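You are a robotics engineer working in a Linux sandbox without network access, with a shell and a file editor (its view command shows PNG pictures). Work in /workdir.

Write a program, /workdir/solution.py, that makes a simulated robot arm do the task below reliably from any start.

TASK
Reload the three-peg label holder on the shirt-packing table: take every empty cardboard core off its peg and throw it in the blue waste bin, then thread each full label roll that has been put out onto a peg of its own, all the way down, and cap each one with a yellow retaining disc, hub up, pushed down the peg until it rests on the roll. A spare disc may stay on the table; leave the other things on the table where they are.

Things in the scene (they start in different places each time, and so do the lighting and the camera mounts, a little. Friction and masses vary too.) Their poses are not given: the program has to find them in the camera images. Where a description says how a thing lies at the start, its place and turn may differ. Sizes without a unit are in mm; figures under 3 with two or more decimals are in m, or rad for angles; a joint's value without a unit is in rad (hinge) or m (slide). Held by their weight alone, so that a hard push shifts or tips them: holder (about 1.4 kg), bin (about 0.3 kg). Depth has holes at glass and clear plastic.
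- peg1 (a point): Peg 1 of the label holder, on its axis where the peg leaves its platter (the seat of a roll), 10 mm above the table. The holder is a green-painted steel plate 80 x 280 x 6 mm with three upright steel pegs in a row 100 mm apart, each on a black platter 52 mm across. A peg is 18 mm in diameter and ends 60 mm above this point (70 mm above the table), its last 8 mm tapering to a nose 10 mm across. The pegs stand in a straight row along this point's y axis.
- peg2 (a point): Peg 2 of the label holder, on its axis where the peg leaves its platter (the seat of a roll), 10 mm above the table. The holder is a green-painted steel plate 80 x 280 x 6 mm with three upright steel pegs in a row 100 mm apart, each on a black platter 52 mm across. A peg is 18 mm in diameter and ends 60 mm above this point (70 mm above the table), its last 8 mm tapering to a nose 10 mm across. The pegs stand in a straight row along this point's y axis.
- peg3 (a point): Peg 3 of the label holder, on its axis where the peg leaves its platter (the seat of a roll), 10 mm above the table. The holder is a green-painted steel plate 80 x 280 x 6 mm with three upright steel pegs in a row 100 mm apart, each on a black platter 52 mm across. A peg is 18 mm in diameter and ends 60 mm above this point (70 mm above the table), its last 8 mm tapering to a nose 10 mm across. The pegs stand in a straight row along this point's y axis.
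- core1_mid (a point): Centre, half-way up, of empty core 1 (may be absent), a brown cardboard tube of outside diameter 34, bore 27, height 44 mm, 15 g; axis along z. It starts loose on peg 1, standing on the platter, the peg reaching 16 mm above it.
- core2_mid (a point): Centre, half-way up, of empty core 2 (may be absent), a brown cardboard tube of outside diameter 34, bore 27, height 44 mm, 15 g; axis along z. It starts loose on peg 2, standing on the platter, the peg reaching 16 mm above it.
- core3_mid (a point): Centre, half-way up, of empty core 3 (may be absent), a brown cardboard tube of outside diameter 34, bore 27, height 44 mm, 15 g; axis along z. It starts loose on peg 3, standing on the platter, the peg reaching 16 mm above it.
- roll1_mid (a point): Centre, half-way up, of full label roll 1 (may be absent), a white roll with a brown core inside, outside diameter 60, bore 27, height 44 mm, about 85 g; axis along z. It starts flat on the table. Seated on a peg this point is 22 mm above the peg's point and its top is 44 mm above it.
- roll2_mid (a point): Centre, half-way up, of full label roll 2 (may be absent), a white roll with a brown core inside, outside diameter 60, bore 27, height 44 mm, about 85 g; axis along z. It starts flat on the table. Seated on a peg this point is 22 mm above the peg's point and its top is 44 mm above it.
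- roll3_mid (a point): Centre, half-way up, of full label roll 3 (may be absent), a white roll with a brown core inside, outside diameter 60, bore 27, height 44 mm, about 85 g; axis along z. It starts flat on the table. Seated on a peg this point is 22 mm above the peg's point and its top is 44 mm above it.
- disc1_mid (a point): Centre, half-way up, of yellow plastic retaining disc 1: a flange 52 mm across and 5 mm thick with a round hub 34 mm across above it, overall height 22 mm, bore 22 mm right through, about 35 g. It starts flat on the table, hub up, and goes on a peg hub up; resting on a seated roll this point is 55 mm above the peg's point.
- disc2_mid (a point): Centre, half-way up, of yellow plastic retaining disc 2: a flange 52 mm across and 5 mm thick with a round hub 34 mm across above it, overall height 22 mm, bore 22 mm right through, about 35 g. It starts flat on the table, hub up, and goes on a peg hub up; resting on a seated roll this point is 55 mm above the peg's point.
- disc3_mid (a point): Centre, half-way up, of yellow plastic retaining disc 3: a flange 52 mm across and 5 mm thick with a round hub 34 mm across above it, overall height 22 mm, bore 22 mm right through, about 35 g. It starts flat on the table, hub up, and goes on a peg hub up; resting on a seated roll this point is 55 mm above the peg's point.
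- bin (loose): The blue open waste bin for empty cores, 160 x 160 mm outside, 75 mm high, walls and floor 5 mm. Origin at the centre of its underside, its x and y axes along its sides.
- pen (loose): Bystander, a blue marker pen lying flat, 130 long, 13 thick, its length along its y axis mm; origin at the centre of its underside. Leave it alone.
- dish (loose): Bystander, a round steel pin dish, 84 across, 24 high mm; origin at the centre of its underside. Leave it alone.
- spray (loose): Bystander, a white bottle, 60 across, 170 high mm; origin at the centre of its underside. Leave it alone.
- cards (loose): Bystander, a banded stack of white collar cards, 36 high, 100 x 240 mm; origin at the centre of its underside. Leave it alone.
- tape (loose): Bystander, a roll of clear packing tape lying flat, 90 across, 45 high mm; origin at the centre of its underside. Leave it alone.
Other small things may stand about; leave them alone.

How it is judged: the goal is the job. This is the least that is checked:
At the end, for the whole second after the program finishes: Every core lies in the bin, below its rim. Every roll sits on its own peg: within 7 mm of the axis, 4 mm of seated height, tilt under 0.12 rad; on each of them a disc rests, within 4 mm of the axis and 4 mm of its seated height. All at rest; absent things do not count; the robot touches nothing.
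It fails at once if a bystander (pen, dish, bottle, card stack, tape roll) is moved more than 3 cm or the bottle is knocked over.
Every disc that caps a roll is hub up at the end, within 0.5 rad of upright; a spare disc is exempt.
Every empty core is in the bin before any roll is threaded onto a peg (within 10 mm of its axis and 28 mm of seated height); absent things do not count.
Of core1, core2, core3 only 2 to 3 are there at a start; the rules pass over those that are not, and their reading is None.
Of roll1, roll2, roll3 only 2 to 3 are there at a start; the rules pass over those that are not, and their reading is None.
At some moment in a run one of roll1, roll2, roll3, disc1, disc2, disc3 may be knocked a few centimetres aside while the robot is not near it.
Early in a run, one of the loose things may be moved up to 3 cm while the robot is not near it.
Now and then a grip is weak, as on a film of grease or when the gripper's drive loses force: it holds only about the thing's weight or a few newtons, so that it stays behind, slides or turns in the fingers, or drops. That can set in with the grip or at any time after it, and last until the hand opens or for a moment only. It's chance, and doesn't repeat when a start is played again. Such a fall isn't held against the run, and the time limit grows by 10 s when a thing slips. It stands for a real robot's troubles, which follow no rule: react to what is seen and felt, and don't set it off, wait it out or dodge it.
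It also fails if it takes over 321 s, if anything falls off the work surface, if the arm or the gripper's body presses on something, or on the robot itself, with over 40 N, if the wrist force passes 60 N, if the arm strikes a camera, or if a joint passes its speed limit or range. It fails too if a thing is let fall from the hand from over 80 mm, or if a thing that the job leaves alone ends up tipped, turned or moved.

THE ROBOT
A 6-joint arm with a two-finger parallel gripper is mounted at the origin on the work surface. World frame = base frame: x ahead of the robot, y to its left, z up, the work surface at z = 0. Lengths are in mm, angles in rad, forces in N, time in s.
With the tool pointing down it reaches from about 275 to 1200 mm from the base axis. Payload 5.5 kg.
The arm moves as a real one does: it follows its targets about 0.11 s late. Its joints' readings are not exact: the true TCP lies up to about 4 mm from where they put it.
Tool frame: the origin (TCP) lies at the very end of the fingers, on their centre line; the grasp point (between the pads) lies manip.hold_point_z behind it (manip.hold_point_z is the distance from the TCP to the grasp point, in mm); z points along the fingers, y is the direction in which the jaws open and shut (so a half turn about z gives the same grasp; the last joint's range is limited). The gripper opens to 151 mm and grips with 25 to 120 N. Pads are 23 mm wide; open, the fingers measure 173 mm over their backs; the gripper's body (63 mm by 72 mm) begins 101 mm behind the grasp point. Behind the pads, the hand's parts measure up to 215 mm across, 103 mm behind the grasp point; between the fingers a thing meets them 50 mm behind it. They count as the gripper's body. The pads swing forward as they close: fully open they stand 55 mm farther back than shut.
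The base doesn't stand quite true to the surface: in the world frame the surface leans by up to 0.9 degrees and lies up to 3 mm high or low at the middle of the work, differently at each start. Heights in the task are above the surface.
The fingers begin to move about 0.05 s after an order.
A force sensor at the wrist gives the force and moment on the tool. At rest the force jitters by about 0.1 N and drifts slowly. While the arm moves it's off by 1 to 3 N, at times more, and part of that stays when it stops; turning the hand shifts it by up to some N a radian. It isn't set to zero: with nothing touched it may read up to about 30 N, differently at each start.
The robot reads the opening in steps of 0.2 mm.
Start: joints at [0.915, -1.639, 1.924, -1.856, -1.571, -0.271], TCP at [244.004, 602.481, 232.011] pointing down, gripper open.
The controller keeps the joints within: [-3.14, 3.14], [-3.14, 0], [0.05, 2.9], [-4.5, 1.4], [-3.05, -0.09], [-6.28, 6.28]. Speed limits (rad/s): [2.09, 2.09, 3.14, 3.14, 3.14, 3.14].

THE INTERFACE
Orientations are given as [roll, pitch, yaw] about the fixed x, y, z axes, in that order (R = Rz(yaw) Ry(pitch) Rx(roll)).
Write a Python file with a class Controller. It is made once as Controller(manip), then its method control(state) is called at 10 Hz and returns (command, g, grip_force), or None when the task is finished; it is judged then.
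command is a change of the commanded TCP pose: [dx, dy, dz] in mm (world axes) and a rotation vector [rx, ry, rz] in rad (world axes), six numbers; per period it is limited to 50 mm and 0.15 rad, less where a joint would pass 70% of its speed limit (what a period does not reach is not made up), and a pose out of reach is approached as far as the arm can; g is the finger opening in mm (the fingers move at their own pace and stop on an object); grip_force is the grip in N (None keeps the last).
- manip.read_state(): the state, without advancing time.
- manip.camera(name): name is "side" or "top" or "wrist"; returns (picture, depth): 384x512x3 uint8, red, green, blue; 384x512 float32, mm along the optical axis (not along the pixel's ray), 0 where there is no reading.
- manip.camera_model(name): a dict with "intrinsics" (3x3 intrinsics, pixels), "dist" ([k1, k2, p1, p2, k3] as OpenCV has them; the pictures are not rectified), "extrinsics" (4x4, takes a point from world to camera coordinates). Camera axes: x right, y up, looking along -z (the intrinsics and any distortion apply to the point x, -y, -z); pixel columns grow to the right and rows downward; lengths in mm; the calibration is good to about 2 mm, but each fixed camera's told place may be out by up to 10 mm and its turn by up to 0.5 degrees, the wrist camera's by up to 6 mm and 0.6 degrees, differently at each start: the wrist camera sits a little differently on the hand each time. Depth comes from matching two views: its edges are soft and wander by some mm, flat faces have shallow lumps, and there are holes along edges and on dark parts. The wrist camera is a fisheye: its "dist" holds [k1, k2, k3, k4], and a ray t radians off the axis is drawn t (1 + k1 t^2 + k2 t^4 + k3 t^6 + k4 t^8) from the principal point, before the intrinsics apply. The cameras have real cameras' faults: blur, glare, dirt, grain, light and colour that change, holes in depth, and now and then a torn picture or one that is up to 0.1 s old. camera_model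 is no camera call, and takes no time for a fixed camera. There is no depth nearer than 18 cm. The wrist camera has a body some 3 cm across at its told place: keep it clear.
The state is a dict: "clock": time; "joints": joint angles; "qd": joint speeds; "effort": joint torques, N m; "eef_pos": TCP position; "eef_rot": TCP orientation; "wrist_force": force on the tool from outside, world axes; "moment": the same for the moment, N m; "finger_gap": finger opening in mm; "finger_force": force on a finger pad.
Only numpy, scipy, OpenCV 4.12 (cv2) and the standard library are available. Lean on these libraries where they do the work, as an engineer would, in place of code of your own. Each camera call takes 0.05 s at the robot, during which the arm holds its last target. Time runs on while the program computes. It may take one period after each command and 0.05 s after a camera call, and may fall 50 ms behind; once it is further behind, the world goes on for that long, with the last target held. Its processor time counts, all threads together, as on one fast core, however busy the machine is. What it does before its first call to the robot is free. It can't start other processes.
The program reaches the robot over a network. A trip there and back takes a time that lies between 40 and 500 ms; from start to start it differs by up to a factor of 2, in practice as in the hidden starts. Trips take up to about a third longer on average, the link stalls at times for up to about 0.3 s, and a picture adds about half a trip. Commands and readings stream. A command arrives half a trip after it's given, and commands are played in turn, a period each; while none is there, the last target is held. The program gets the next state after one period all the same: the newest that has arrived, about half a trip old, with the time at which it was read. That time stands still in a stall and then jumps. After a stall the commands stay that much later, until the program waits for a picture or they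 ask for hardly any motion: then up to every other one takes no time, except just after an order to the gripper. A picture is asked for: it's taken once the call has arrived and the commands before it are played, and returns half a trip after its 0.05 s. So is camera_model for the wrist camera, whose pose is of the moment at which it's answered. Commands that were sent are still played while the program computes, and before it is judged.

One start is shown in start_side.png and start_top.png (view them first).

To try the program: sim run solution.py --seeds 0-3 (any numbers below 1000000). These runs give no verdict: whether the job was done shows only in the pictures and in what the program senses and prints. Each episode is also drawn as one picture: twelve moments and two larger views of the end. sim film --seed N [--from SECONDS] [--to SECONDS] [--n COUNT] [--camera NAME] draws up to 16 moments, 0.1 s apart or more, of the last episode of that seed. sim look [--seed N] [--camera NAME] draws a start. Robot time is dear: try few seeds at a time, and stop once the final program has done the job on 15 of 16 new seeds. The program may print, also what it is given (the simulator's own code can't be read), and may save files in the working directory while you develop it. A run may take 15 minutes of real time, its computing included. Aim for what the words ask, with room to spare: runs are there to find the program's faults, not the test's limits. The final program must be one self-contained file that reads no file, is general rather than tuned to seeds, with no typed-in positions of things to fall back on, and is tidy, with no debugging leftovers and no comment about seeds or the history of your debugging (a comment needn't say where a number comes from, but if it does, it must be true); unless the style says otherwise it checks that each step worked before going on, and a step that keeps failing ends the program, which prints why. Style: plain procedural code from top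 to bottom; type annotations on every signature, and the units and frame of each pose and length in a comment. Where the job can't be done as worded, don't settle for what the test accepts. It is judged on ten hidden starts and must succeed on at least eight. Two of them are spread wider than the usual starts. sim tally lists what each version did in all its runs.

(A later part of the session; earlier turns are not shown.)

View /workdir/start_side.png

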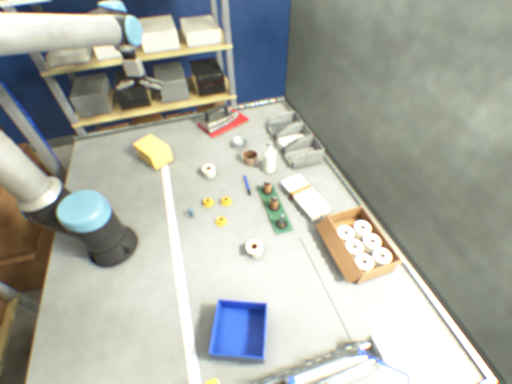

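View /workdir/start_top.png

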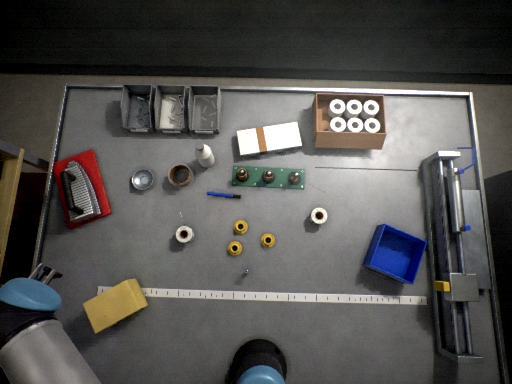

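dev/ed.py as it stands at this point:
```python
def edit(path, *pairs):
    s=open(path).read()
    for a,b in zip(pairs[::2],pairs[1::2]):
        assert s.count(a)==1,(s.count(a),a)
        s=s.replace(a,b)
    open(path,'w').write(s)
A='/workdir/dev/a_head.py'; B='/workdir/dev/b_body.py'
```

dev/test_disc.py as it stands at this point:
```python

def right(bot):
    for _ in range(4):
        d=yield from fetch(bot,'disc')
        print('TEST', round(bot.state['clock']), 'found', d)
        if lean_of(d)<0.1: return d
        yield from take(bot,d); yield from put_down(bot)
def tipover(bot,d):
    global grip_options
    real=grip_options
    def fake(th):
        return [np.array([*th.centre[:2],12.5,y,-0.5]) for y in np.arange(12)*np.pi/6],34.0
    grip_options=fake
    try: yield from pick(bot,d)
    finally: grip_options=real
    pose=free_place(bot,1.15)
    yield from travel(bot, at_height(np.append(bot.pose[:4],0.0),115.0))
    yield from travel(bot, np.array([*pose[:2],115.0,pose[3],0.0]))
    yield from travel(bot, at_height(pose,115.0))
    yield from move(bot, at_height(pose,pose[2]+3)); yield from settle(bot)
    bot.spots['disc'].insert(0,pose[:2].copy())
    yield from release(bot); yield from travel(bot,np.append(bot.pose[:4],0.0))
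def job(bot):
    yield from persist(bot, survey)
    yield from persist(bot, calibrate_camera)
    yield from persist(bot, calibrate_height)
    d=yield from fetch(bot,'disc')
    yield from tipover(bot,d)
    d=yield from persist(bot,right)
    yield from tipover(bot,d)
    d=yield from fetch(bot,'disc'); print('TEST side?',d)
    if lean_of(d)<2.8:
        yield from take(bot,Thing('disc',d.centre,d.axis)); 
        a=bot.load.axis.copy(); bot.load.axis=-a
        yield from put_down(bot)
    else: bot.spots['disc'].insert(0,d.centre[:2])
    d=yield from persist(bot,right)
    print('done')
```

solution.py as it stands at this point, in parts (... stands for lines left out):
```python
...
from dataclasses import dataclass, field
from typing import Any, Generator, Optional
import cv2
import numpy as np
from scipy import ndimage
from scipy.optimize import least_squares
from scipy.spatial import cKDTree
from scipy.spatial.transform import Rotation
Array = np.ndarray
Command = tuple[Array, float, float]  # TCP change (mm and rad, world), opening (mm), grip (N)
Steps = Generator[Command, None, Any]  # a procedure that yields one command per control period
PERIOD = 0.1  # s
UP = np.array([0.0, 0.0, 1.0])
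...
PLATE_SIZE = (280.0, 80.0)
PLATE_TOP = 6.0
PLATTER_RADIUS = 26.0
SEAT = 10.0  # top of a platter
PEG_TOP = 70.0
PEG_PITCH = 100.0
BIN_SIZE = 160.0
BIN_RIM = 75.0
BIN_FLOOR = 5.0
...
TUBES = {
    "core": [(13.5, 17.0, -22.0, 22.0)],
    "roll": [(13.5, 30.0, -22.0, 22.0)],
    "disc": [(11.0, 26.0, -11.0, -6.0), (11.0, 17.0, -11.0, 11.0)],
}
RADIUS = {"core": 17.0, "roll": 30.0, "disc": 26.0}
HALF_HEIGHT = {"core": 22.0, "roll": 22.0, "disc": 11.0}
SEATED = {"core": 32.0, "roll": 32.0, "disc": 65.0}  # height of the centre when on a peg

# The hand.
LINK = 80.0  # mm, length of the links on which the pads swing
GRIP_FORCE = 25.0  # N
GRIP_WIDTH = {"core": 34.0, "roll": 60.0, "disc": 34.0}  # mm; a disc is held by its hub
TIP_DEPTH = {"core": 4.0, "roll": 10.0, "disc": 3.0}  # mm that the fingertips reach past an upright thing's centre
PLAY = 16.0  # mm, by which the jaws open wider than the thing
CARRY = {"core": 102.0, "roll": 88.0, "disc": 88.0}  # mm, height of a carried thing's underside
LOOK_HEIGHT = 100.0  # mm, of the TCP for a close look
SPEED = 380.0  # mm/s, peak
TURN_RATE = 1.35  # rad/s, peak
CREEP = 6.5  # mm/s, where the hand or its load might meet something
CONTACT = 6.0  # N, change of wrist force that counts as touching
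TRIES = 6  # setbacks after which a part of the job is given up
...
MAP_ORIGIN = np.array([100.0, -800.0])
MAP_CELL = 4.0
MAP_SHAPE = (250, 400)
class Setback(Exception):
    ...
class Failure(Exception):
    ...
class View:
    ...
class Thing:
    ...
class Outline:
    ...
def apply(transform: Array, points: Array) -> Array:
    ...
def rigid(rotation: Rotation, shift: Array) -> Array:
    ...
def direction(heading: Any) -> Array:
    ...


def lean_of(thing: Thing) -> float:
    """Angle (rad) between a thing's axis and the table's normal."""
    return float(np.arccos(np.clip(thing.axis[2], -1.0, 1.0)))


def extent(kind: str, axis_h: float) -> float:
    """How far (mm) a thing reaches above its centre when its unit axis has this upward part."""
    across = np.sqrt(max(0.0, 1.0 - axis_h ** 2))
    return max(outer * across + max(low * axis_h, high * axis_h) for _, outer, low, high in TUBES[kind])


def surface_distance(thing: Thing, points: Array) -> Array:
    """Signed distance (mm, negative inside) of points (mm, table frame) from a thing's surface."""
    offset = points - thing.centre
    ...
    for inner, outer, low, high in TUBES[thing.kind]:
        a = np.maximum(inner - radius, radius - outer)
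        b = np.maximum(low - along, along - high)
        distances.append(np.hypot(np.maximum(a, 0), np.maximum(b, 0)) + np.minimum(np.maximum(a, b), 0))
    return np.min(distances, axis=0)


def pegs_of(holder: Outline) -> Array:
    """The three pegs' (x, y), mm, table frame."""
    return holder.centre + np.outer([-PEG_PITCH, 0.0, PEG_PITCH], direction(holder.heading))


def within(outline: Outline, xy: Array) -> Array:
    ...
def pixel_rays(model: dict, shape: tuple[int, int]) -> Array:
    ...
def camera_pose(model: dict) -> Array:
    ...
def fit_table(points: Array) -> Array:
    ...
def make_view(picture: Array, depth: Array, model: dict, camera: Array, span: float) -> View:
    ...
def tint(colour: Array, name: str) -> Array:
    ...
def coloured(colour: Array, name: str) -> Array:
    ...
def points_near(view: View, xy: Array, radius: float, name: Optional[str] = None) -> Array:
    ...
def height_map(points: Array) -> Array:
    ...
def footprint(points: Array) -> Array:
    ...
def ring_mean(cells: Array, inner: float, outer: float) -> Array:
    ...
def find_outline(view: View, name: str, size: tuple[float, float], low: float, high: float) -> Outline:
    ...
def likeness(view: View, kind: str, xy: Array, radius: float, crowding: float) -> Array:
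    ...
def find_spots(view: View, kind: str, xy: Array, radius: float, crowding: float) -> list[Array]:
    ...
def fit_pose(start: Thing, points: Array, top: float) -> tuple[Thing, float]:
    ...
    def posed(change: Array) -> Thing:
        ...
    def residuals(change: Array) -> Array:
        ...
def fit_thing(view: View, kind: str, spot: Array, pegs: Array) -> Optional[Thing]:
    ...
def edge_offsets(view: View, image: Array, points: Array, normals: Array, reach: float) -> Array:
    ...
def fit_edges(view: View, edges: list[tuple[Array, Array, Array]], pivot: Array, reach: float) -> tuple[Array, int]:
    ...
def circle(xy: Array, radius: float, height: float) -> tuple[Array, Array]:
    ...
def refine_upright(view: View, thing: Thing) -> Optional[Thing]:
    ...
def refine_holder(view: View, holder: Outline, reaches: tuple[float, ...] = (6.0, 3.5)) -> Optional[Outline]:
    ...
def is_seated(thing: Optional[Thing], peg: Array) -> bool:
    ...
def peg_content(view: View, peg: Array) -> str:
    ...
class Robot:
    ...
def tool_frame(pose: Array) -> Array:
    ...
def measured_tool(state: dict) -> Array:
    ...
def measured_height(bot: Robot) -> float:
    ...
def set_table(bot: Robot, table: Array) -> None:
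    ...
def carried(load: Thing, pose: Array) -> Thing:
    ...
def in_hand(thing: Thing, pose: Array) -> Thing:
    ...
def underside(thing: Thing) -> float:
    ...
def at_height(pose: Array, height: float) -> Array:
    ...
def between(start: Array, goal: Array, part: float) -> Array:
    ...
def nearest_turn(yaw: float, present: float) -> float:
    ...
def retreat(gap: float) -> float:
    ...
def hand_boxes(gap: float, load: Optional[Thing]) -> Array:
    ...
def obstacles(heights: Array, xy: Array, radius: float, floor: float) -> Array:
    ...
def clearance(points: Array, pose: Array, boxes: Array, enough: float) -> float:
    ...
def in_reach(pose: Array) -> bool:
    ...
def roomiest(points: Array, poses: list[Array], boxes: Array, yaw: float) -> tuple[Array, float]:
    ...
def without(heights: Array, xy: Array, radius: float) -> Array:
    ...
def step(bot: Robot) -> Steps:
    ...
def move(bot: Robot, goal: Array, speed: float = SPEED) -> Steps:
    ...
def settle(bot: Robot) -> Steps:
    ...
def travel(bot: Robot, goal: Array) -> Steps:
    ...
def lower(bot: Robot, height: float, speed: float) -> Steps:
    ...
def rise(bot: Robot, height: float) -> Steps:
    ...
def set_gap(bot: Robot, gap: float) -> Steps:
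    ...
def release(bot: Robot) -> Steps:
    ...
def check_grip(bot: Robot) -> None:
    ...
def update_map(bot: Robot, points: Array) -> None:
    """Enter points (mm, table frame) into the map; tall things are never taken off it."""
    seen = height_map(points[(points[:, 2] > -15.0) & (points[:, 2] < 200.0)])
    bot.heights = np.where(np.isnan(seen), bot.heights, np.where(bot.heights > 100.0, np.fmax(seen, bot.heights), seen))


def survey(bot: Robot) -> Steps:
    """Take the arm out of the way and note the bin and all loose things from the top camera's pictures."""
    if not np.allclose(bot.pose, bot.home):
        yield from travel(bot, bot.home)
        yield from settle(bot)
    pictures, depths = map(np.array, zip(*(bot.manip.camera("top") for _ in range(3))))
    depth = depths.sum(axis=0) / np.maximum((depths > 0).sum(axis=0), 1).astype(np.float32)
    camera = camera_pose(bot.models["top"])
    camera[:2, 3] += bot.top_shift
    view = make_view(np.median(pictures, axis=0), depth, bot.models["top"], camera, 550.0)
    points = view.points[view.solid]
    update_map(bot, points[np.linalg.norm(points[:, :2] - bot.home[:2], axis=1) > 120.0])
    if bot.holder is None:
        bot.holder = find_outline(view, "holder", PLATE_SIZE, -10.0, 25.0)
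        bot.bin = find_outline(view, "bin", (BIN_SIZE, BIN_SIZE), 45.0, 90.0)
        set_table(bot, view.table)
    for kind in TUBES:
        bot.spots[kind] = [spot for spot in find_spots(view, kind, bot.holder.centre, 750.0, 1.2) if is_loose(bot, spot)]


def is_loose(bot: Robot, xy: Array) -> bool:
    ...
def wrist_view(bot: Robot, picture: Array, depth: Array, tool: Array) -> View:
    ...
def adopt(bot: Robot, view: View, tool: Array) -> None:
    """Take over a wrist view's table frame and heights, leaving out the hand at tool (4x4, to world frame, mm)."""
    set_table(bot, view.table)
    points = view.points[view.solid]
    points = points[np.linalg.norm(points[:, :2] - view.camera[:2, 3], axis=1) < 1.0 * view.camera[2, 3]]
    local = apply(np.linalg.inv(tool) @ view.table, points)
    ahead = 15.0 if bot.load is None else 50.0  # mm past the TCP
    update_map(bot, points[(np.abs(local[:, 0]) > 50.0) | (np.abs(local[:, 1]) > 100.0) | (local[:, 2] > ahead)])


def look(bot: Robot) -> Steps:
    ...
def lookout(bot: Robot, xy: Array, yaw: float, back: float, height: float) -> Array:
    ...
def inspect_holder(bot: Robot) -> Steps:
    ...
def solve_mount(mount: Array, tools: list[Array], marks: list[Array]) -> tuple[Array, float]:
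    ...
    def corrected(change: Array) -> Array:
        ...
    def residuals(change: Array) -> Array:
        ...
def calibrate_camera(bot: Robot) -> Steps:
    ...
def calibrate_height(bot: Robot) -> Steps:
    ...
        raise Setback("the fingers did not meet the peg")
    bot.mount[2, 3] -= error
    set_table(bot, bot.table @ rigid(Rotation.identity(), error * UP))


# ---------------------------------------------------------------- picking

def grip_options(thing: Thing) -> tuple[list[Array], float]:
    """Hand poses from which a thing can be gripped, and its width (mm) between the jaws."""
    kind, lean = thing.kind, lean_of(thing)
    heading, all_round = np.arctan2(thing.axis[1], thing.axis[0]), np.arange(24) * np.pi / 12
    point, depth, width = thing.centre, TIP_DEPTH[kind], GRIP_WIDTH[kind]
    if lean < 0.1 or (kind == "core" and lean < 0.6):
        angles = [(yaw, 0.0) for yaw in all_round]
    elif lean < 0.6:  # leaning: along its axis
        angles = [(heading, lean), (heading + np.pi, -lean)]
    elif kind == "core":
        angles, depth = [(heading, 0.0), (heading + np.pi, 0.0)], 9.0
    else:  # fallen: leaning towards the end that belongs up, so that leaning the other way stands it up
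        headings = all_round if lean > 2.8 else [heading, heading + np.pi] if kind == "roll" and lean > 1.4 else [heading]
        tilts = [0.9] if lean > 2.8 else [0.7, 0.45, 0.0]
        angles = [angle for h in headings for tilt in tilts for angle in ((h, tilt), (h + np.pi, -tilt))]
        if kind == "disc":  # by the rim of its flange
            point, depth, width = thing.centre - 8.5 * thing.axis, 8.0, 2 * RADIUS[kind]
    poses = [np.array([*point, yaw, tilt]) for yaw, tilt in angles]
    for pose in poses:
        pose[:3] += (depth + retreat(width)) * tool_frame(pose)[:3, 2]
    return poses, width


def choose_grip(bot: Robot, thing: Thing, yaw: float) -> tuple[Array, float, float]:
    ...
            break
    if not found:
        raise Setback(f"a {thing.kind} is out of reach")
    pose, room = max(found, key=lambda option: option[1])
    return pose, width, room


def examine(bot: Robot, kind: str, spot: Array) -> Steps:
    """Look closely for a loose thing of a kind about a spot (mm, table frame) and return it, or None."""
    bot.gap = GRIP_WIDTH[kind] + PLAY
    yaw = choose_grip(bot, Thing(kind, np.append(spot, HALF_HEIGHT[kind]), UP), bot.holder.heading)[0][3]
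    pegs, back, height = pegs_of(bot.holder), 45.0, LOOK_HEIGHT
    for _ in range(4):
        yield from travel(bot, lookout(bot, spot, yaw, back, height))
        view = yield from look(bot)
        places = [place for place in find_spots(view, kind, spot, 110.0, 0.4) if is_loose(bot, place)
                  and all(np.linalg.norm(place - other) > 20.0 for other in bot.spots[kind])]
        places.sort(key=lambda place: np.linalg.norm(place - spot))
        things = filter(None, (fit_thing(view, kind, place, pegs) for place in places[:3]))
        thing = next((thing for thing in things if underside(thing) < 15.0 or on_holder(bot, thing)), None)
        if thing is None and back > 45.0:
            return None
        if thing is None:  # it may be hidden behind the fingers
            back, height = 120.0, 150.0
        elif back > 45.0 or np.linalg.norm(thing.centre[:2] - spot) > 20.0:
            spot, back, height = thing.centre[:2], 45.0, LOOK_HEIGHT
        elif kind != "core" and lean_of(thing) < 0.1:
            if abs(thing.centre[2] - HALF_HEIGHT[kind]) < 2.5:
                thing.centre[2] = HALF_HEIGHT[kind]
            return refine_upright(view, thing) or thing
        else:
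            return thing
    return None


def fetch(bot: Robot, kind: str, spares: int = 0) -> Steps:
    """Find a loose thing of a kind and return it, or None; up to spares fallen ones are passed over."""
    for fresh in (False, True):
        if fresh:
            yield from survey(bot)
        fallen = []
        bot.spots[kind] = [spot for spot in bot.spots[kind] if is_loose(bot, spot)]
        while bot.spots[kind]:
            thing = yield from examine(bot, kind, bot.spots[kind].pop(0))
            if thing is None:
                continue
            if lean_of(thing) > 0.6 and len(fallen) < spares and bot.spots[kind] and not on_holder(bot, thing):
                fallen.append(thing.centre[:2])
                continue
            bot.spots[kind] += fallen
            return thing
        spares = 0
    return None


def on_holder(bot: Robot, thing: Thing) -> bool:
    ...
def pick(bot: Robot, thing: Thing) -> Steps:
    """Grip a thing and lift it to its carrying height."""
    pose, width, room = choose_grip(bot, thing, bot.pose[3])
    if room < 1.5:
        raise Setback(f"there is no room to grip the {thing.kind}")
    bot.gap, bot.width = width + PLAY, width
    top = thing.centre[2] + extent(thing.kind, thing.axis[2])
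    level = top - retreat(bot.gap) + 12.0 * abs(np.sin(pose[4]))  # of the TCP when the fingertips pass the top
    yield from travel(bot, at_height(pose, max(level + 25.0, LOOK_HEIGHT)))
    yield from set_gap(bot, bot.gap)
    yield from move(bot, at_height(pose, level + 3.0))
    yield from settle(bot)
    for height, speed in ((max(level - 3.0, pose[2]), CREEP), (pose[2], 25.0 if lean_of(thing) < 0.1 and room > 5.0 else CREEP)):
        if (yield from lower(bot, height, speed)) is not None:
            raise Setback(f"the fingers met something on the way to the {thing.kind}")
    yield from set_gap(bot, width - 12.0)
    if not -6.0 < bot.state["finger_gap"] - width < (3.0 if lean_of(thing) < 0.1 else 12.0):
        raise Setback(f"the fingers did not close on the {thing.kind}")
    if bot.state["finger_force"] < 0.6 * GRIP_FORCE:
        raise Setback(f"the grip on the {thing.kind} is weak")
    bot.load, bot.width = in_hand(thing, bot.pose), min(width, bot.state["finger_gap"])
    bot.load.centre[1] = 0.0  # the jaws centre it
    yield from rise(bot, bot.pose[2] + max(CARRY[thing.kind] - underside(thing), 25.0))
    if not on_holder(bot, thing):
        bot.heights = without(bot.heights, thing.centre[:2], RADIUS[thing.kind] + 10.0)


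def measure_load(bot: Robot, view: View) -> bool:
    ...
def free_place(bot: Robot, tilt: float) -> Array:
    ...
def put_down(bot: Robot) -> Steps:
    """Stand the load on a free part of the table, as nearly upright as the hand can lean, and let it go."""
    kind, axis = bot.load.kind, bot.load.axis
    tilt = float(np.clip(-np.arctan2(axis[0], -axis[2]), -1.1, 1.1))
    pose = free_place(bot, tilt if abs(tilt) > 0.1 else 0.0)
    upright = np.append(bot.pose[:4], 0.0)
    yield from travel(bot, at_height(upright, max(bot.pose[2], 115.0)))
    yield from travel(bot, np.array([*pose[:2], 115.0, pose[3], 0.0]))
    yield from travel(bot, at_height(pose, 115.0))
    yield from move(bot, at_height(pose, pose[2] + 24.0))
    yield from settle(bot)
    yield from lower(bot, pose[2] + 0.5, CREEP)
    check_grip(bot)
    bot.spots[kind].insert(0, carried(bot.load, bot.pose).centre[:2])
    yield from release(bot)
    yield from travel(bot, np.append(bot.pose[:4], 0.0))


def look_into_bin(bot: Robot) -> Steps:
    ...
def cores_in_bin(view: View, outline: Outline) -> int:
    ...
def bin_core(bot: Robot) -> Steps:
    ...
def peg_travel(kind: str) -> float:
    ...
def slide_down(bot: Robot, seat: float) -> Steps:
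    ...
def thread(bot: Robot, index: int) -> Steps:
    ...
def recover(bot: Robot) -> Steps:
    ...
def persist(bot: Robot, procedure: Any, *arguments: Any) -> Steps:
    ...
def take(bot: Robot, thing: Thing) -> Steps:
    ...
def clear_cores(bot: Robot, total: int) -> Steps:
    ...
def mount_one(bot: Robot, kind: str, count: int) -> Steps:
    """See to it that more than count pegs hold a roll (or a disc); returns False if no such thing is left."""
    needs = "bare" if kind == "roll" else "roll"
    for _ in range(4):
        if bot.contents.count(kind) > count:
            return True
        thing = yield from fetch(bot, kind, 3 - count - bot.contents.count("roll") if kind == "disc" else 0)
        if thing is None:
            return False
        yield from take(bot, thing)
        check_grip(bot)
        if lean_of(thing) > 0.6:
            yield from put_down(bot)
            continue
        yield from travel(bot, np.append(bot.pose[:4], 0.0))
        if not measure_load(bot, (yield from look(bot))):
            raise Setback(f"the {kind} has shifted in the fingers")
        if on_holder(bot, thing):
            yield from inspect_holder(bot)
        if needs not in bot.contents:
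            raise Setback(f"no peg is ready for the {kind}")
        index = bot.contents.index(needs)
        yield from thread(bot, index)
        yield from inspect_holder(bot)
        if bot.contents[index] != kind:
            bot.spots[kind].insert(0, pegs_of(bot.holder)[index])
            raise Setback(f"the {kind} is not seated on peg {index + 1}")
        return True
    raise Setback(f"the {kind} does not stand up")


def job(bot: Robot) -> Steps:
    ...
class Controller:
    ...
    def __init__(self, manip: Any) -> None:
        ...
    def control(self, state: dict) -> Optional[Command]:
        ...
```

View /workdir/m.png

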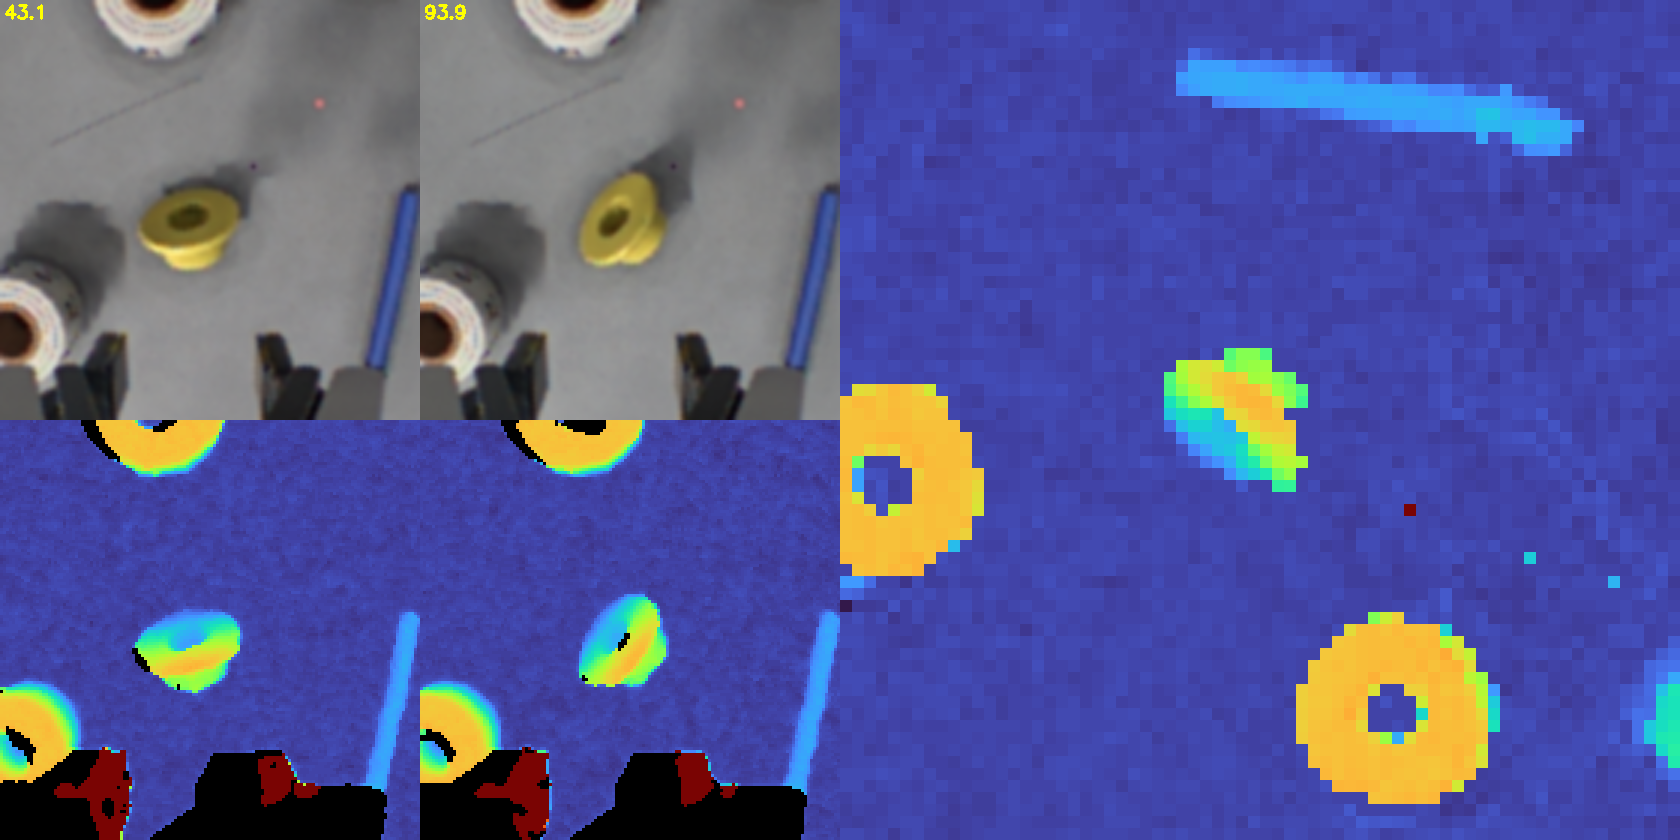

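```bash
cd /workdir/dev; python3 - <<'E'
from ed import *
s=open(B).read(); a=s.index('def grip_options'); b=s.index('def examine')
s=s[:a]+'''def grip_options(thing: Thing) -> list[tuple[list[Array], float]]:
    """Ways to grip a thing, best first: each is a set of hand poses and the width (mm) between the jaws."""
    kind, lean = thing.kind, lean_of(thing)
    heading, all_round = np.arctan2(thing.axis[1], thing.axis[0]), list(np.arange(24) * np.pi / 12)

    def way(headings: list[float], tilt: float, point: Array, depth: float, width: float) -> tuple[list[Array], float]:
        """The hand leans towards a heading and its fingertips reach depth (mm) past point (mm, table frame)."""
        poses = [np.array([*point, yaw, tilt]) for yaw in headings]
        poses += [np.array([*point, yaw + np.pi, -tilt]) for yaw in headings if tilt or len(headings) < 24]
        for pose in poses:
            pose[:3] += (depth + retreat(width)) * tool_frame(pose)[:3, 2]
        return poses, width

    usual = (thing.centre, TIP_DEPTH[kind], GRIP_WIDTH[kind])
    if lean < 0.1 or (kind == "core" and lean < FALLEN):
        return [way(all_round, 0.0, *usual)]
    if lean < FALLEN:
        return [way([heading], lean, *usual), way(all_round, 0.0, *usual)]
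    by_ends = way([heading + np.pi / 2], 0.0, thing.centre, 8.0, 2 * HALF_HEIGHT[kind] + (16.0 if kind == "disc" else 0.0))
    if kind == "core":
        return [way([heading], 0.0, thing.centre, 8.0, GRIP_WIDTH[kind]), by_ends]
    # The hand leans towards the end that belongs up, so that leaning the other way stands the thing up.
    across = usual if kind == "roll" else (thing.centre - 8.5 * thing.axis, 8.0, 2 * RADIUS[kind])  # by the flange
    if lean > 2.6:
        return [way(all_round, tilt, *across) for tilt in (0.9, 0.6, 0.0)]
    headings = [heading, heading + np.pi] if kind == "roll" and lean > 1.3 else [heading]
    return [way(headings, tilt, *across) for tilt in (0.7, 0.45, 0.0)] + [by_ends]


def choose_grip(bot: Robot, thing: Thing, yaw: float) -> tuple[Array, float, float]:
    """The best hand pose for gripping a thing, preferably at a yaw (rad); also its width and the room (mm)."""
    upright = lean_of(thing) < 0.1
    points = obstacles(bot.heights, thing.centre[:2], 140.0 if upright else 420.0, 8.0)
    points = points[~beneath(thing, points[:, :2], 7.0)]
    found = []
    for poses, width in grip_options(thing):
        if any(map(in_reach, poses)):
            pose, room = roomiest(points, poses, hand_boxes(width + PLAY, None), yaw)
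            found.append((pose, width, room))
            if room > 6.0:
                break
    if not found:
        raise Setback(f"a {thing.kind} is out of reach")
    return max(found, key=lambda option: option[2])


'''+s[b:]
open(B,'w').write(s)
edit(A,'def pegs_of','''def beneath(thing: Thing, xy: Array, margin: float) -> Array:
    """Which places (mm, table frame) lie within a margin (mm) of a thing as seen from above."""
    sides = direction(np.arange(16) * np.pi / 8)
    reach = [extent(thing.kind, part) + margin for part in sides @ thing.axis[:2]]
    return np.all((xy - thing.centre[:2]) @ sides.T < reach, axis=1)


def pegs_of''',
'''def extent(kind: str, axis_h: float) -> float:
    """How far (mm) a thing reaches above its centre when its unit axis has this upward part."""
    across = np.sqrt(max(0.0, 1.0 - axis_h ** 2))
    return max(outer * across + max(low * axis_h, high * axis_h) for _, outer, low, high in TUBES[kind])''',
'''def extent(kind: str, cosine: float) -> float:
    """How far (mm) a thing reaches from its centre in a direction that makes this cosine with its axis."""
    across = np.sqrt(max(0.0, 1.0 - cosine ** 2))
    return max(outer * across + max(low * cosine, high * cosine) for _, outer, low, high in TUBES[kind])''',
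'# The hand.\n','FALLEN = 0.6  # rad, lean beyond which a thing has to be stood up\n\n# The hand.\n',
'''when on a peg

FALLEN''','''when on a peg
FALLEN''')
s=open(B).read().replace('lean_of(thing) > 0.6','lean_of(thing) >= FALLEN'); open(B,'w').write(s)
edit(B,'''    """Enter points (mm, table frame) into the map; tall things are never taken off it."""
    seen = height_map(points[(points[:, 2] > -15.0) & (points[:, 2] < 200.0)])
    bot.heights = np.where(np.isnan(seen), bot.heights, np.where(bot.heights > 100.0, np.fmax(seen, bot.heights), seen))
''','''    """Enter points (mm, table frame) into the map, leaving out lone spikes."""
    seen = height_map(points[(points[:, 2] > -15.0) & (points[:, 2] < 200.0)])
    trusted = seen < ndimage.rank_filter(np.nan_to_num(seen), -3, size=3) + 12.0
    flank = (bot.heights > 100.0) & (seen > 12.0)  # the side of a tall thing says nothing of its top
    bot.heights = np.where(trusted, np.where(flank, np.fmax(seen, bot.heights), seen), bot.heights)
''',
'''    points = view.points[view.solid]
    points = points[np.linalg.norm(points[:, :2] - view.camera[:2, 3], axis=1) < 1.0 * view.camera[2, 3]]
    local = apply(np.linalg.inv(tool) @ view.table, points)
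    ahead = 15.0 if bot.load is None else 50.0  # mm past the TCP
    update_map(bot, points[(np.abs(local[:, 0]) > 50.0) | (np.abs(local[:, 1]) > 100.0) | (local[:, 2] > ahead)])
''','''    local = apply((np.linalg.inv(tool) @ view.table).astype(np.float32), view.points)
    ahead = 5.0 if bot.load is None else 40.0  # mm past the TCP
    hand = (np.abs(local[..., 0]) < 50.0) & (np.abs(local[..., 1]) < 100.0) & (local[..., 2] < ahead)
    points = view.points[view.solid & (cv2.dilate(hand.astype(np.uint8), np.ones((11, 11), np.uint8)) == 0)]
    update_map(bot, points[np.linalg.norm(points[:, :2] - view.camera[:2, 3], axis=1) < view.camera[2, 3]])
''',
'''    tilt = float(np.clip(-np.arctan2(axis[0], -axis[2]), -1.1, 1.1))
    pose = free_place(bot, tilt if abs(tilt) > 0.1 else 0.0)
''','''    tilt = float(np.clip(-np.arctan2(axis[0], -axis[2]), -1.1, 1.1))
    pose = free_place(bot, tilt if abs(tilt) > 0.1 and abs(axis[1]) < 0.6 else 0.0)
''',
'''    if not -6.0 < bot.state["finger_gap"] - width < (3.0 if lean_of(thing) < 0.1 else 12.0):''',
'''    if not bot.gap + 5.0 < bot.state["finger_gap"] < width + (3.0 if lean_of(thing) < 0.1 else 12.0):''',
'''    yield from set_gap(bot, width - 12.0)
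''','''    yield from set_gap(bot, width - (12.0 if lean_of(thing) < 0.1 else 28.0))
''',
'''    bot.gap, bot.width = width + PLAY, width
    top''','''    bot.gap, bot.width = width + PLAY, width
    top''')
edit('test_disc.py','return [np.array([*th.centre[:2],12.5,y,-0.5]) for y in np.arange(12)*np.pi/6],34.0','return [([np.array([*th.centre[:2],12.5,y,-0.5]) for y in np.arange(12)*np.pi/6],34.0)]',
'''    yield from tipover(bot,d)
    d=yield from persist(bot,right)
''','')
E
cat > test_drop.py <<'E'

DONE={}
_thread=thread
def thread(bot,i):
    k=bot.load.kind; n=DONE.get(k,0); DONE[k]=n+1
    rng=np.random.default_rng(int(abs(bot.holder.centre[0])*100)+n+len(k)*(k=='disc'))
    if n==1:
        peg=pegs_of(bot.holder)[i]; off=rng.uniform(12,36)*direction(rng.uniform(0,6.28))
        yield from travel(bot,np.array([*(peg+off),bot.pose[2],nearest_turn(bot.holder.heading,bot.pose[3]),0.0]))
        yield from move(bot,at_height(bot.pose,bot.pose[2]-9)); yield from settle(bot)
        print('TEST drop',k,off)
        bot.gap=bot.width+12
        for _ in range(10): yield from step(bot)
        bot.lost_at=bot.pose[:2].copy()
        raise Setback('test drop')
    yield from _thread(bot,i)
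E
cd ..; python3 dev/build.py dev/test_disc.py; cp dev/devsol.py dev/devsol_a.py; python3 dev/build.py dev/test_drop.py; sim run dev/devsol_a.py --seeds 8;  sim run dev/devsol.py --seeds 9,10
```

```text
seed 8: ran (98.57 s, 0.49 s of it while the program computed)
  peaks (forces smoothed over 0.04 s; joint_speed as a share of its limit): {'wrist_N': 15.97, 'joint_speed': 0.43}
  printed:
    TEST side? Thing(kind='disc', centre=array([537.44, 231.34,  19.41]), axis=array([ 0.16, -0.87, -0.46]))
    TEST 68 found Thing(kind='disc', centre=array([551.76, 223.34,  10.79]), axis=array([-0.01,  0.  , -1.  ]))
    TEST 97 found Thing(kind='disc', centre=array([563.41, 225.91,  11.  ]), axis=array([0., 0., 1.]))
    done
    /workdir/data/r_1961696463
seed 8 drawn, picture: /workdir/pics/film_16_8.png
1 run
seed 9: ran (317.39 s, 1.32 s of it while the program computed)
  peaks (forces smoothed over 0.04 s; joint_speed as a share of its limit): {'wrist_N': 17.5, 'joint_speed': 0.42}
  printed:
    TEST drop roll [ -9.23 -12.92]
    84 s: test drop
    128 s: the grip on the roll is weak
    248 s: the roll does not stand up
    TEST drop disc [ -9.83 -27.82]
    305 s: test drop
    /workdir/data/r_3197769860
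seed 10: ran (255.16 s, 1.55 s of it while the program computed)
  peaks (forces smoothed over 0.04 s; joint_speed as a share of its limit): {'wrist_N': 18.17, 'joint_speed': 0.41}
  printed:
    TEST drop roll [-5.82 11.08]
    88 s: test drop
    122 s: no peg is ready for the roll
    TEST drop disc [-34.67   4.09]
    200 s: test drop
    done after 253 s: 3 rolls threaded and capped
    /workdir/data/r_3000953561
seed 9 drawn, picture: /workdir/pics/film_18_9.png
seed 10 drawn, picture: /workdir/pics/film_18_10.png
2 run
```

```bash
cd /workdir; for f in r_3197769860 r_3000953561; do echo == $f; grep -vE '^   (holder|peg|ring|fit|spot)' data/$f.txt | cut -c1-190 | awk '/TEST drop/{p=1} p' | head -75; done; python3 - <<'E'
exec(open('dev/load.py').read())
S,L,H=load('r_3197769860')
sheet([panel(s,(166,60,180,180),2,-5,90) for s in S if 84<s[4]<250 and s[0]=='wrist' and s[3] is None][:10],5)
E
```

View /workdir/m.png

```text
== r_3197769860
TEST drop roll [ -9.23 -12.92]
84 s: test drop
   shot 12 85.9 [ 693.02 -242.34  134.74    1.71    0.  ]
85.9 contents ['roll', 'bare', 'bare']
   shot 14 98.2 [ 559.35 -151.77  100.5     2.88    0.  ]
98.2 pick Thing(kind='roll', centre=array([ 515.06, -138.94,   28.71]), axis=array([ 0.03, -1.  ,  0.01])) [ 515.06 -138.94   17.63    3.18   -0.  ] 14.0
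   gripped 43.498000000000005 25.578218042298158
107.5 put down Thing(kind='roll', centre=array([  0.  ,   0.  , -11.08]), axis=array([ 0.  , -1.  , -0.01])) [ 540.   -100.     19.07    3.18    0.  ]
   shot 15 116.2 [ 551.72 -143.37  100.03    1.83    0.  ]
116.2 pick Thing(kind='roll', centre=array([ 539.53, -100.11,   28.84]), axis=array([ 0.04, -1.  ,  0.02])) [ 539.95 -110.3    16.72    1.61    0.7 ] 14.0
   gripped 60.945 3.131567593663931
128 s: the grip on the roll is weak
   shot 16 131.9 [ 693.09 -242.42  134.38    1.71    0.  ]
131.9 contents ['roll', 'bare', 'bare']
   shot 17 133.3 [ 551.15 -143.58  100.59    1.83    0.  ]
133.3 pick Thing(kind='roll', centre=array([ 538.65, -100.59,   28.82]), axis=array([ 0.05, -1.  ,  0.01])) [ 539.12 -110.79   16.7     1.62    0.7 ] 14.0
   gripped 59.511 25.67445984781216
145.3 put down Thing(kind='roll', centre=array([  0.  ,   0.  , -15.84]), axis=array([-0.77,  0.  ,  0.63])) [ 560.   -200.     29.13    1.62    1.1 ]
   shot 18 159.9 [ 571.   -229.34   99.94    1.83    0.  ]
159.9 pick Thing(kind='roll', centre=array([ 559.42, -204.25,   28.79]), axis=array([ 0.04, -1.  ,  0.01])) [ 559.81 -214.45   16.67    1.61    0.7 ] 14.0
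   gripped 59.511 25.6801631860435
172.0 put down Thing(kind='roll', centre=array([ -0.  ,   0.  , -15.84]), axis=array([-0.77, -0.  ,  0.64])) [ 560.   -220.     29.07    2.13    1.1 ]
   shot 19 186.7 [ 564.12 -251.53  100.02    1.83    0.  ]
186.7 pick Thing(kind='roll', centre=array([ 562.23, -224.17,   28.78]), axis=array([ 0.53, -0.85,  0.  ])) [ 567.61 -232.84   16.66    2.13    0.7 ] 14.0
   gripped 59.511 25.691643375903368
198.7 put down Thing(kind='roll', centre=array([  0.  ,   0.  , -15.84]), axis=array([-0.77, -0.  ,  0.64])) [ 540.   -240.     29.05   -1.02    1.1 ]
   shot 20 218.1 [ 525.01 -290.9   100.22    1.05    0.  ]
218.1 pick Thing(kind='roll', centre=array([ 536.8 , -235.65,   28.89]), axis=array([ 0.5 , -0.87,  0.01])) [ 531.72 -226.81   16.78    2.09   -0.7 ] 12.624381989627413
   gripped 59.75000000000001 25.385721470229328
232.2 put down Thing(kind='roll', centre=array([  0.  ,   0.  , -15.84]), axis=array([-0.76,  0.  , -0.65])) [ 540.   -220.     11.68   -1.05    0.86]
248 s: the roll does not stand up
   shot 21 252.2 [ 693.1  -242.83  134.36    1.71    0.  ]
252.2 contents ['roll', 'bare', 'bare']
   shot 22 253.9 [ 523.52 -269.3   100.77    1.05    0.  ]
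253.9 pick Thing(kind='roll', centre=array([ 546.56, -232.34,   22.  ]), axis=array([0., 0., 1.])) [ 546.56 -232.34    6.16    1.05    0.  ] 14.0
   gripped 58.555 25.315821463706914
   shot 23 259.6 [ 546.54 -232.38   94.08    1.05    0.  ]
   load 279 [ 0.59 -0.28  0.7 ] [-0.    0.01  1.  ] 0.33
259.6 thread roll 1 [ 674.   -103.71   16.16    1.71    0.  ] 14.0
   shot 24 261.2 [ 680.14 -148.35   93.67    1.71    0.  ]
   load 279 [ 0.73 -0.07  0.78] [-0.  0.  1.] 0.37
   slide [-2.72  0.95  6.68] 0.24
   shot 25 270.4 [ 693.21 -241.9   134.98    1.71    0.  ]
270.4 contents ['roll', 'roll', 'bare']
   shot 27 281.4 [507.63 -47.56 100.62   1.83   0.  ]
281.4 pick Thing(kind='disc', centre=array([497.83,  -5.06,  11.  ]), axis=array([0., 0., 1.])) [497.83  -5.06   6.17   1.83   0.  ] 14.0
   gripped 32.982000000000006 24.65276506729424
   shot 28 286.5 [497.82  -5.06  94.22   1.83   0.  ]
   load 307 [-0.34 -0.52  0.85] [0.01 0.   1.  ] 0.36
286.5 thread disc 0 [ 687.49 -202.98   60.17    1.71    0.  ] 14.0
   shot 29 288.4 [ 693.67 -247.54   93.59    1.71    0.  ]
   load 306 [-0.24  0.17  0.84] [0. 0. 1.] 0.38
   slide [-3.42  1.91  9.63] 0.22
   shot 30 295.5 [ 693.06 -242.31  135.01    1.71    0.  ]
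295.5 contents ['disc', 'roll', 'bare']
   shot 31 297.2 [ 479.6  -191.45  100.79    1.83    0.  ]
297.2 pick Thing(kind='disc', centre=array([ 465.84, -148.73,   11.  ]), axis=array([0., 0., 1.])) [ 465.84 -148.73    6.17    1.83    0.  ] 14.0
   gripped 31.787000000000003 24.66929382062517
   shot 32 302.4 [ 465.81 -148.74   94.24    1.83    0.  ]
   load 296 [-0.75 -0.03  0.83] [-0.01  0.01  1.  ] 0.43
TEST drop disc [ -9.83 -27.82]
305 s: test drop
   shot 33 307.1 [ 693.57 -242.78  133.92    1.71    0.  ]
307.1 contents ['disc', 'roll', 'bare']
   shot 34 308.3 [ 652.73 -175.38  100.21    1.31    0.  ]
   shot 35 309.5 [ 608.44 -219.48  100.21    1.31    0.  ]
   shot 36 312.5 [599.78 308.37  99.83   1.83   0.  ]
312.5 pick Thing(kind='disc', centre=array([588.51, 354.81,  11.  ]), axis=array([0., 0., 1.])) [588.51 354.81   6.17   1.83   0.  ] 14.0
== r_3000953561
TEST drop roll [-5.82 11.08]
88 s: test drop
   shot 13 89.5 [ 646.77 -329.24  136.64    1.39    0.  ]
89.5 contents ['roll', 'blocked', 'blocked']
   shot 14 91.0 [ 654.41 -224.21   99.94    1.31    0.  ]
   shot 15 92.0 [ 671.6  -187.79   99.91    1.31    0.  ]
92.0 pick Thing(kind='roll', centre=array([ 683.  , -143.89,   36.42]), axis=array([-0.51,  0.86,  0.  ])) [ 683.   -143.89   20.58    2.1    -0.  ] 13.311459549727976
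   gripped 58.077000000000005 25.422419381355326
102.1 put down Thing(kind='roll', centre=array([ -0.  ,   0.  , -15.84]), axis=array([ 1.,  0., -0.])) [560.   -60.    25.99   1.06  -1.1 ]
   shot 16 116.0 [ 541.41 -115.76  100.34    1.31    0.  ]
116.0 pick Thing(kind='roll', centre=array([541.57, -88.97,  22.  ]), axis=array([0., 0., 1.])) [541.57 -88.97   6.16   1.31   0.  ] 14.0
   gripped 59.511 25.271780600746183
   shot 17 121.6 [541.56 -88.97  94.13   1.31   0.  ]
   load 266 [0.71 0.29 0.18] [-0.01  0.01  1.  ] 0.37
122 s: no peg is ready for the roll
122.5 put down Thing(kind='roll', centre=array([ -0.  ,   0.  , -15.84]), axis=array([ 0.,  0., -1.])) [560.   -60.     6.16   1.31   0.  ]
   shot 18 131.1 [ 647.06 -329.41  134.93    1.39    0.  ]
131.1 contents ['roll', 'bare', 'bare']
   shot 19 133.1 [ 548.37 -103.53  100.3     1.31    0.  ]
133.1 pick Thing(kind='roll', centre=array([560.14, -59.87,  22.  ]), axis=array([0., 0., 1.])) [560.14 -59.87   6.16   1.31   0.  ] 14.0
   gripped 59.511 25.297556316386363
   shot 20 138.9 [560.14 -59.91  94.09   1.31   0.  ]
   load 263 [0.5  0.17 0.08] [0.   0.01 1.  ] 0.32
138.9 thread roll 1 [ 671.87 -191.66   16.16    1.39    0.  ] 14.0
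   shot 21 140.5 [ 663.89 -235.92   94.02    1.39    0.  ]
   load 264 [1.16 0.27 1.71] [0.   0.01 1.  ] 0.38
   slide [-3.27  0.78  9.55] 0.14
   shot 22 149.8 [ 647.48 -329.56  135.13    1.39    0.  ]
149.8 contents ['roll', 'roll', 'bare']
   shot 23 151.7 [ 399.15 -182.43  100.61    1.57    0.  ]
151.7 pick Thing(kind='roll', centre=array([ 397.9, -134. ,   22. ]), axis=array([0., 0., 1.])) [ 397.9  -134.      6.16    1.57    0.  ] 14.0
   gripped 58.077000000000005 25.245743802975795
   shot 24 157.7 [ 397.88 -134.01   94.22    1.57    0.  ]
   load 262 [ 0.46 -0.06  0.28] [-0.  0.  1.] 0.38
157.7 thread roll 2 [689.36 -93.25  16.16   1.39   0.  ] 14.0
   shot 25 159.5 [ 681.53 -137.66   93.11    1.39    0.  ]
   load 261 [0.43 0.18 0.36] [-0.  0.  1.] 0.37
   slide [-3.8   1.36  9.72] 0.39
   shot 26 169.0 [ 646.98 -329.34  135.29    1.39    0.  ]
169.0 contents ['roll', 'roll', 'roll']
   shot 27 173.1 [551.81 346.82 100.31   1.31   0.  ]
173.1 pick Thing(kind='disc', centre=array([563.73, 391.81,  11.  ]), axis=array([0., 0., 1.])) [563.73 391.81   6.17   1.31   0.  ] 14.0
   gripped 32.504 25.180317191407084
   shot 28 178.4 [563.73 391.82  94.09   1.31   0.  ]
   load 301 [-0.33 -0.27  0.31] [ 0. -0.  1.] 0.41
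178.4 thread disc 0 [ 653.95 -290.05   60.17    1.39    0.  ] 14.0
   shot 29 182.6 [ 645.7  -334.14   95.57    1.39    0.  ]
   load 317 [-0.23 -0.2   0.41] [-0. -0.  1.] 0.34
   slide [-2.71  1.88  8.54] 0.16
   shot 30 190.0 [ 646.88 -328.98  135.02    1.39    0.  ]
190.0 contents ['disc', 'roll', 'roll']
   shot 31 191.7 [ 491.57 -184.93  100.44    1.31    0.  ]
191.7 pick Thing(kind='disc', centre=array([ 503.39, -139.2 ,   11.  ]), axis=array([0., 0., 1.])) [ 503.39 -139.2     6.17    1.31    0.  ] 14.0
   gripped 32.265 24.705669146496803
   shot 32 197.0 [ 503.39 -139.24   94.16    1.31    0.  ]
   load 303 [-0.66 -0.47  0.42] [ 0.   -0.01  1.  ] 0.37
TEST drop disc [-34.67   4.09]
200 s: test drop
   shot 33 201.8 [ 647.26 -329.66  134.56    1.39    0.  ]
201.8 contents ['disc', 'roll', 'roll']
   shot 34 204.3 [ 592.38 -187.92  100.16    0.      0.  ]
   shot 35 205.7 [ 517.24 -187.76  150.25    0.      0.  ]
   shot 36 208.8 [399.61 170.99  99.65   1.31   0.  ]
208.8 pick Thing(kind='disc', centre=array([413.46, 215.02,  11.  ]), axis=array([0., 0., 1.])) [413.46 215.02   6.17   1.31   0.  ] 14.0
   gripped 31.07 25.807155123911798
   shot 37 214.1 [413.5  215.02  94.13   1.31   0.  ]
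   load 296 [-0.47 -0.2   0.43] [-0.01 -0.    1.  ] 0.35
214.1 thread disc 1 [ 671.97 -191.89   60.17    1.39    0.  ] 14.0
   shot 38 217.2 [ 663.88 -236.06   94.54    1.39    0.  ]
   load 294 [-0.38 -0.22  0.4 ] [-0.01  0.    1.  ] 0.37
   slide [-4.8   2.26 11.48] 0.2
   shot 39 224.9 [ 647.69 -329.14  135.11    1.4     0.  ]
224.9 contents ['disc', 'disc', 'roll']
   shot 41 238.5 [ 496.33 -219.43  100.43    1.31    0.  ]
238.5 pick Thing(kind='disc', centre=array([ 506.84, -173.7 ,   11.  ]), axis=array([0., 0., 1.])) [ 506.84 -173.7     6.17    1.31    0.  ] 14.0
```

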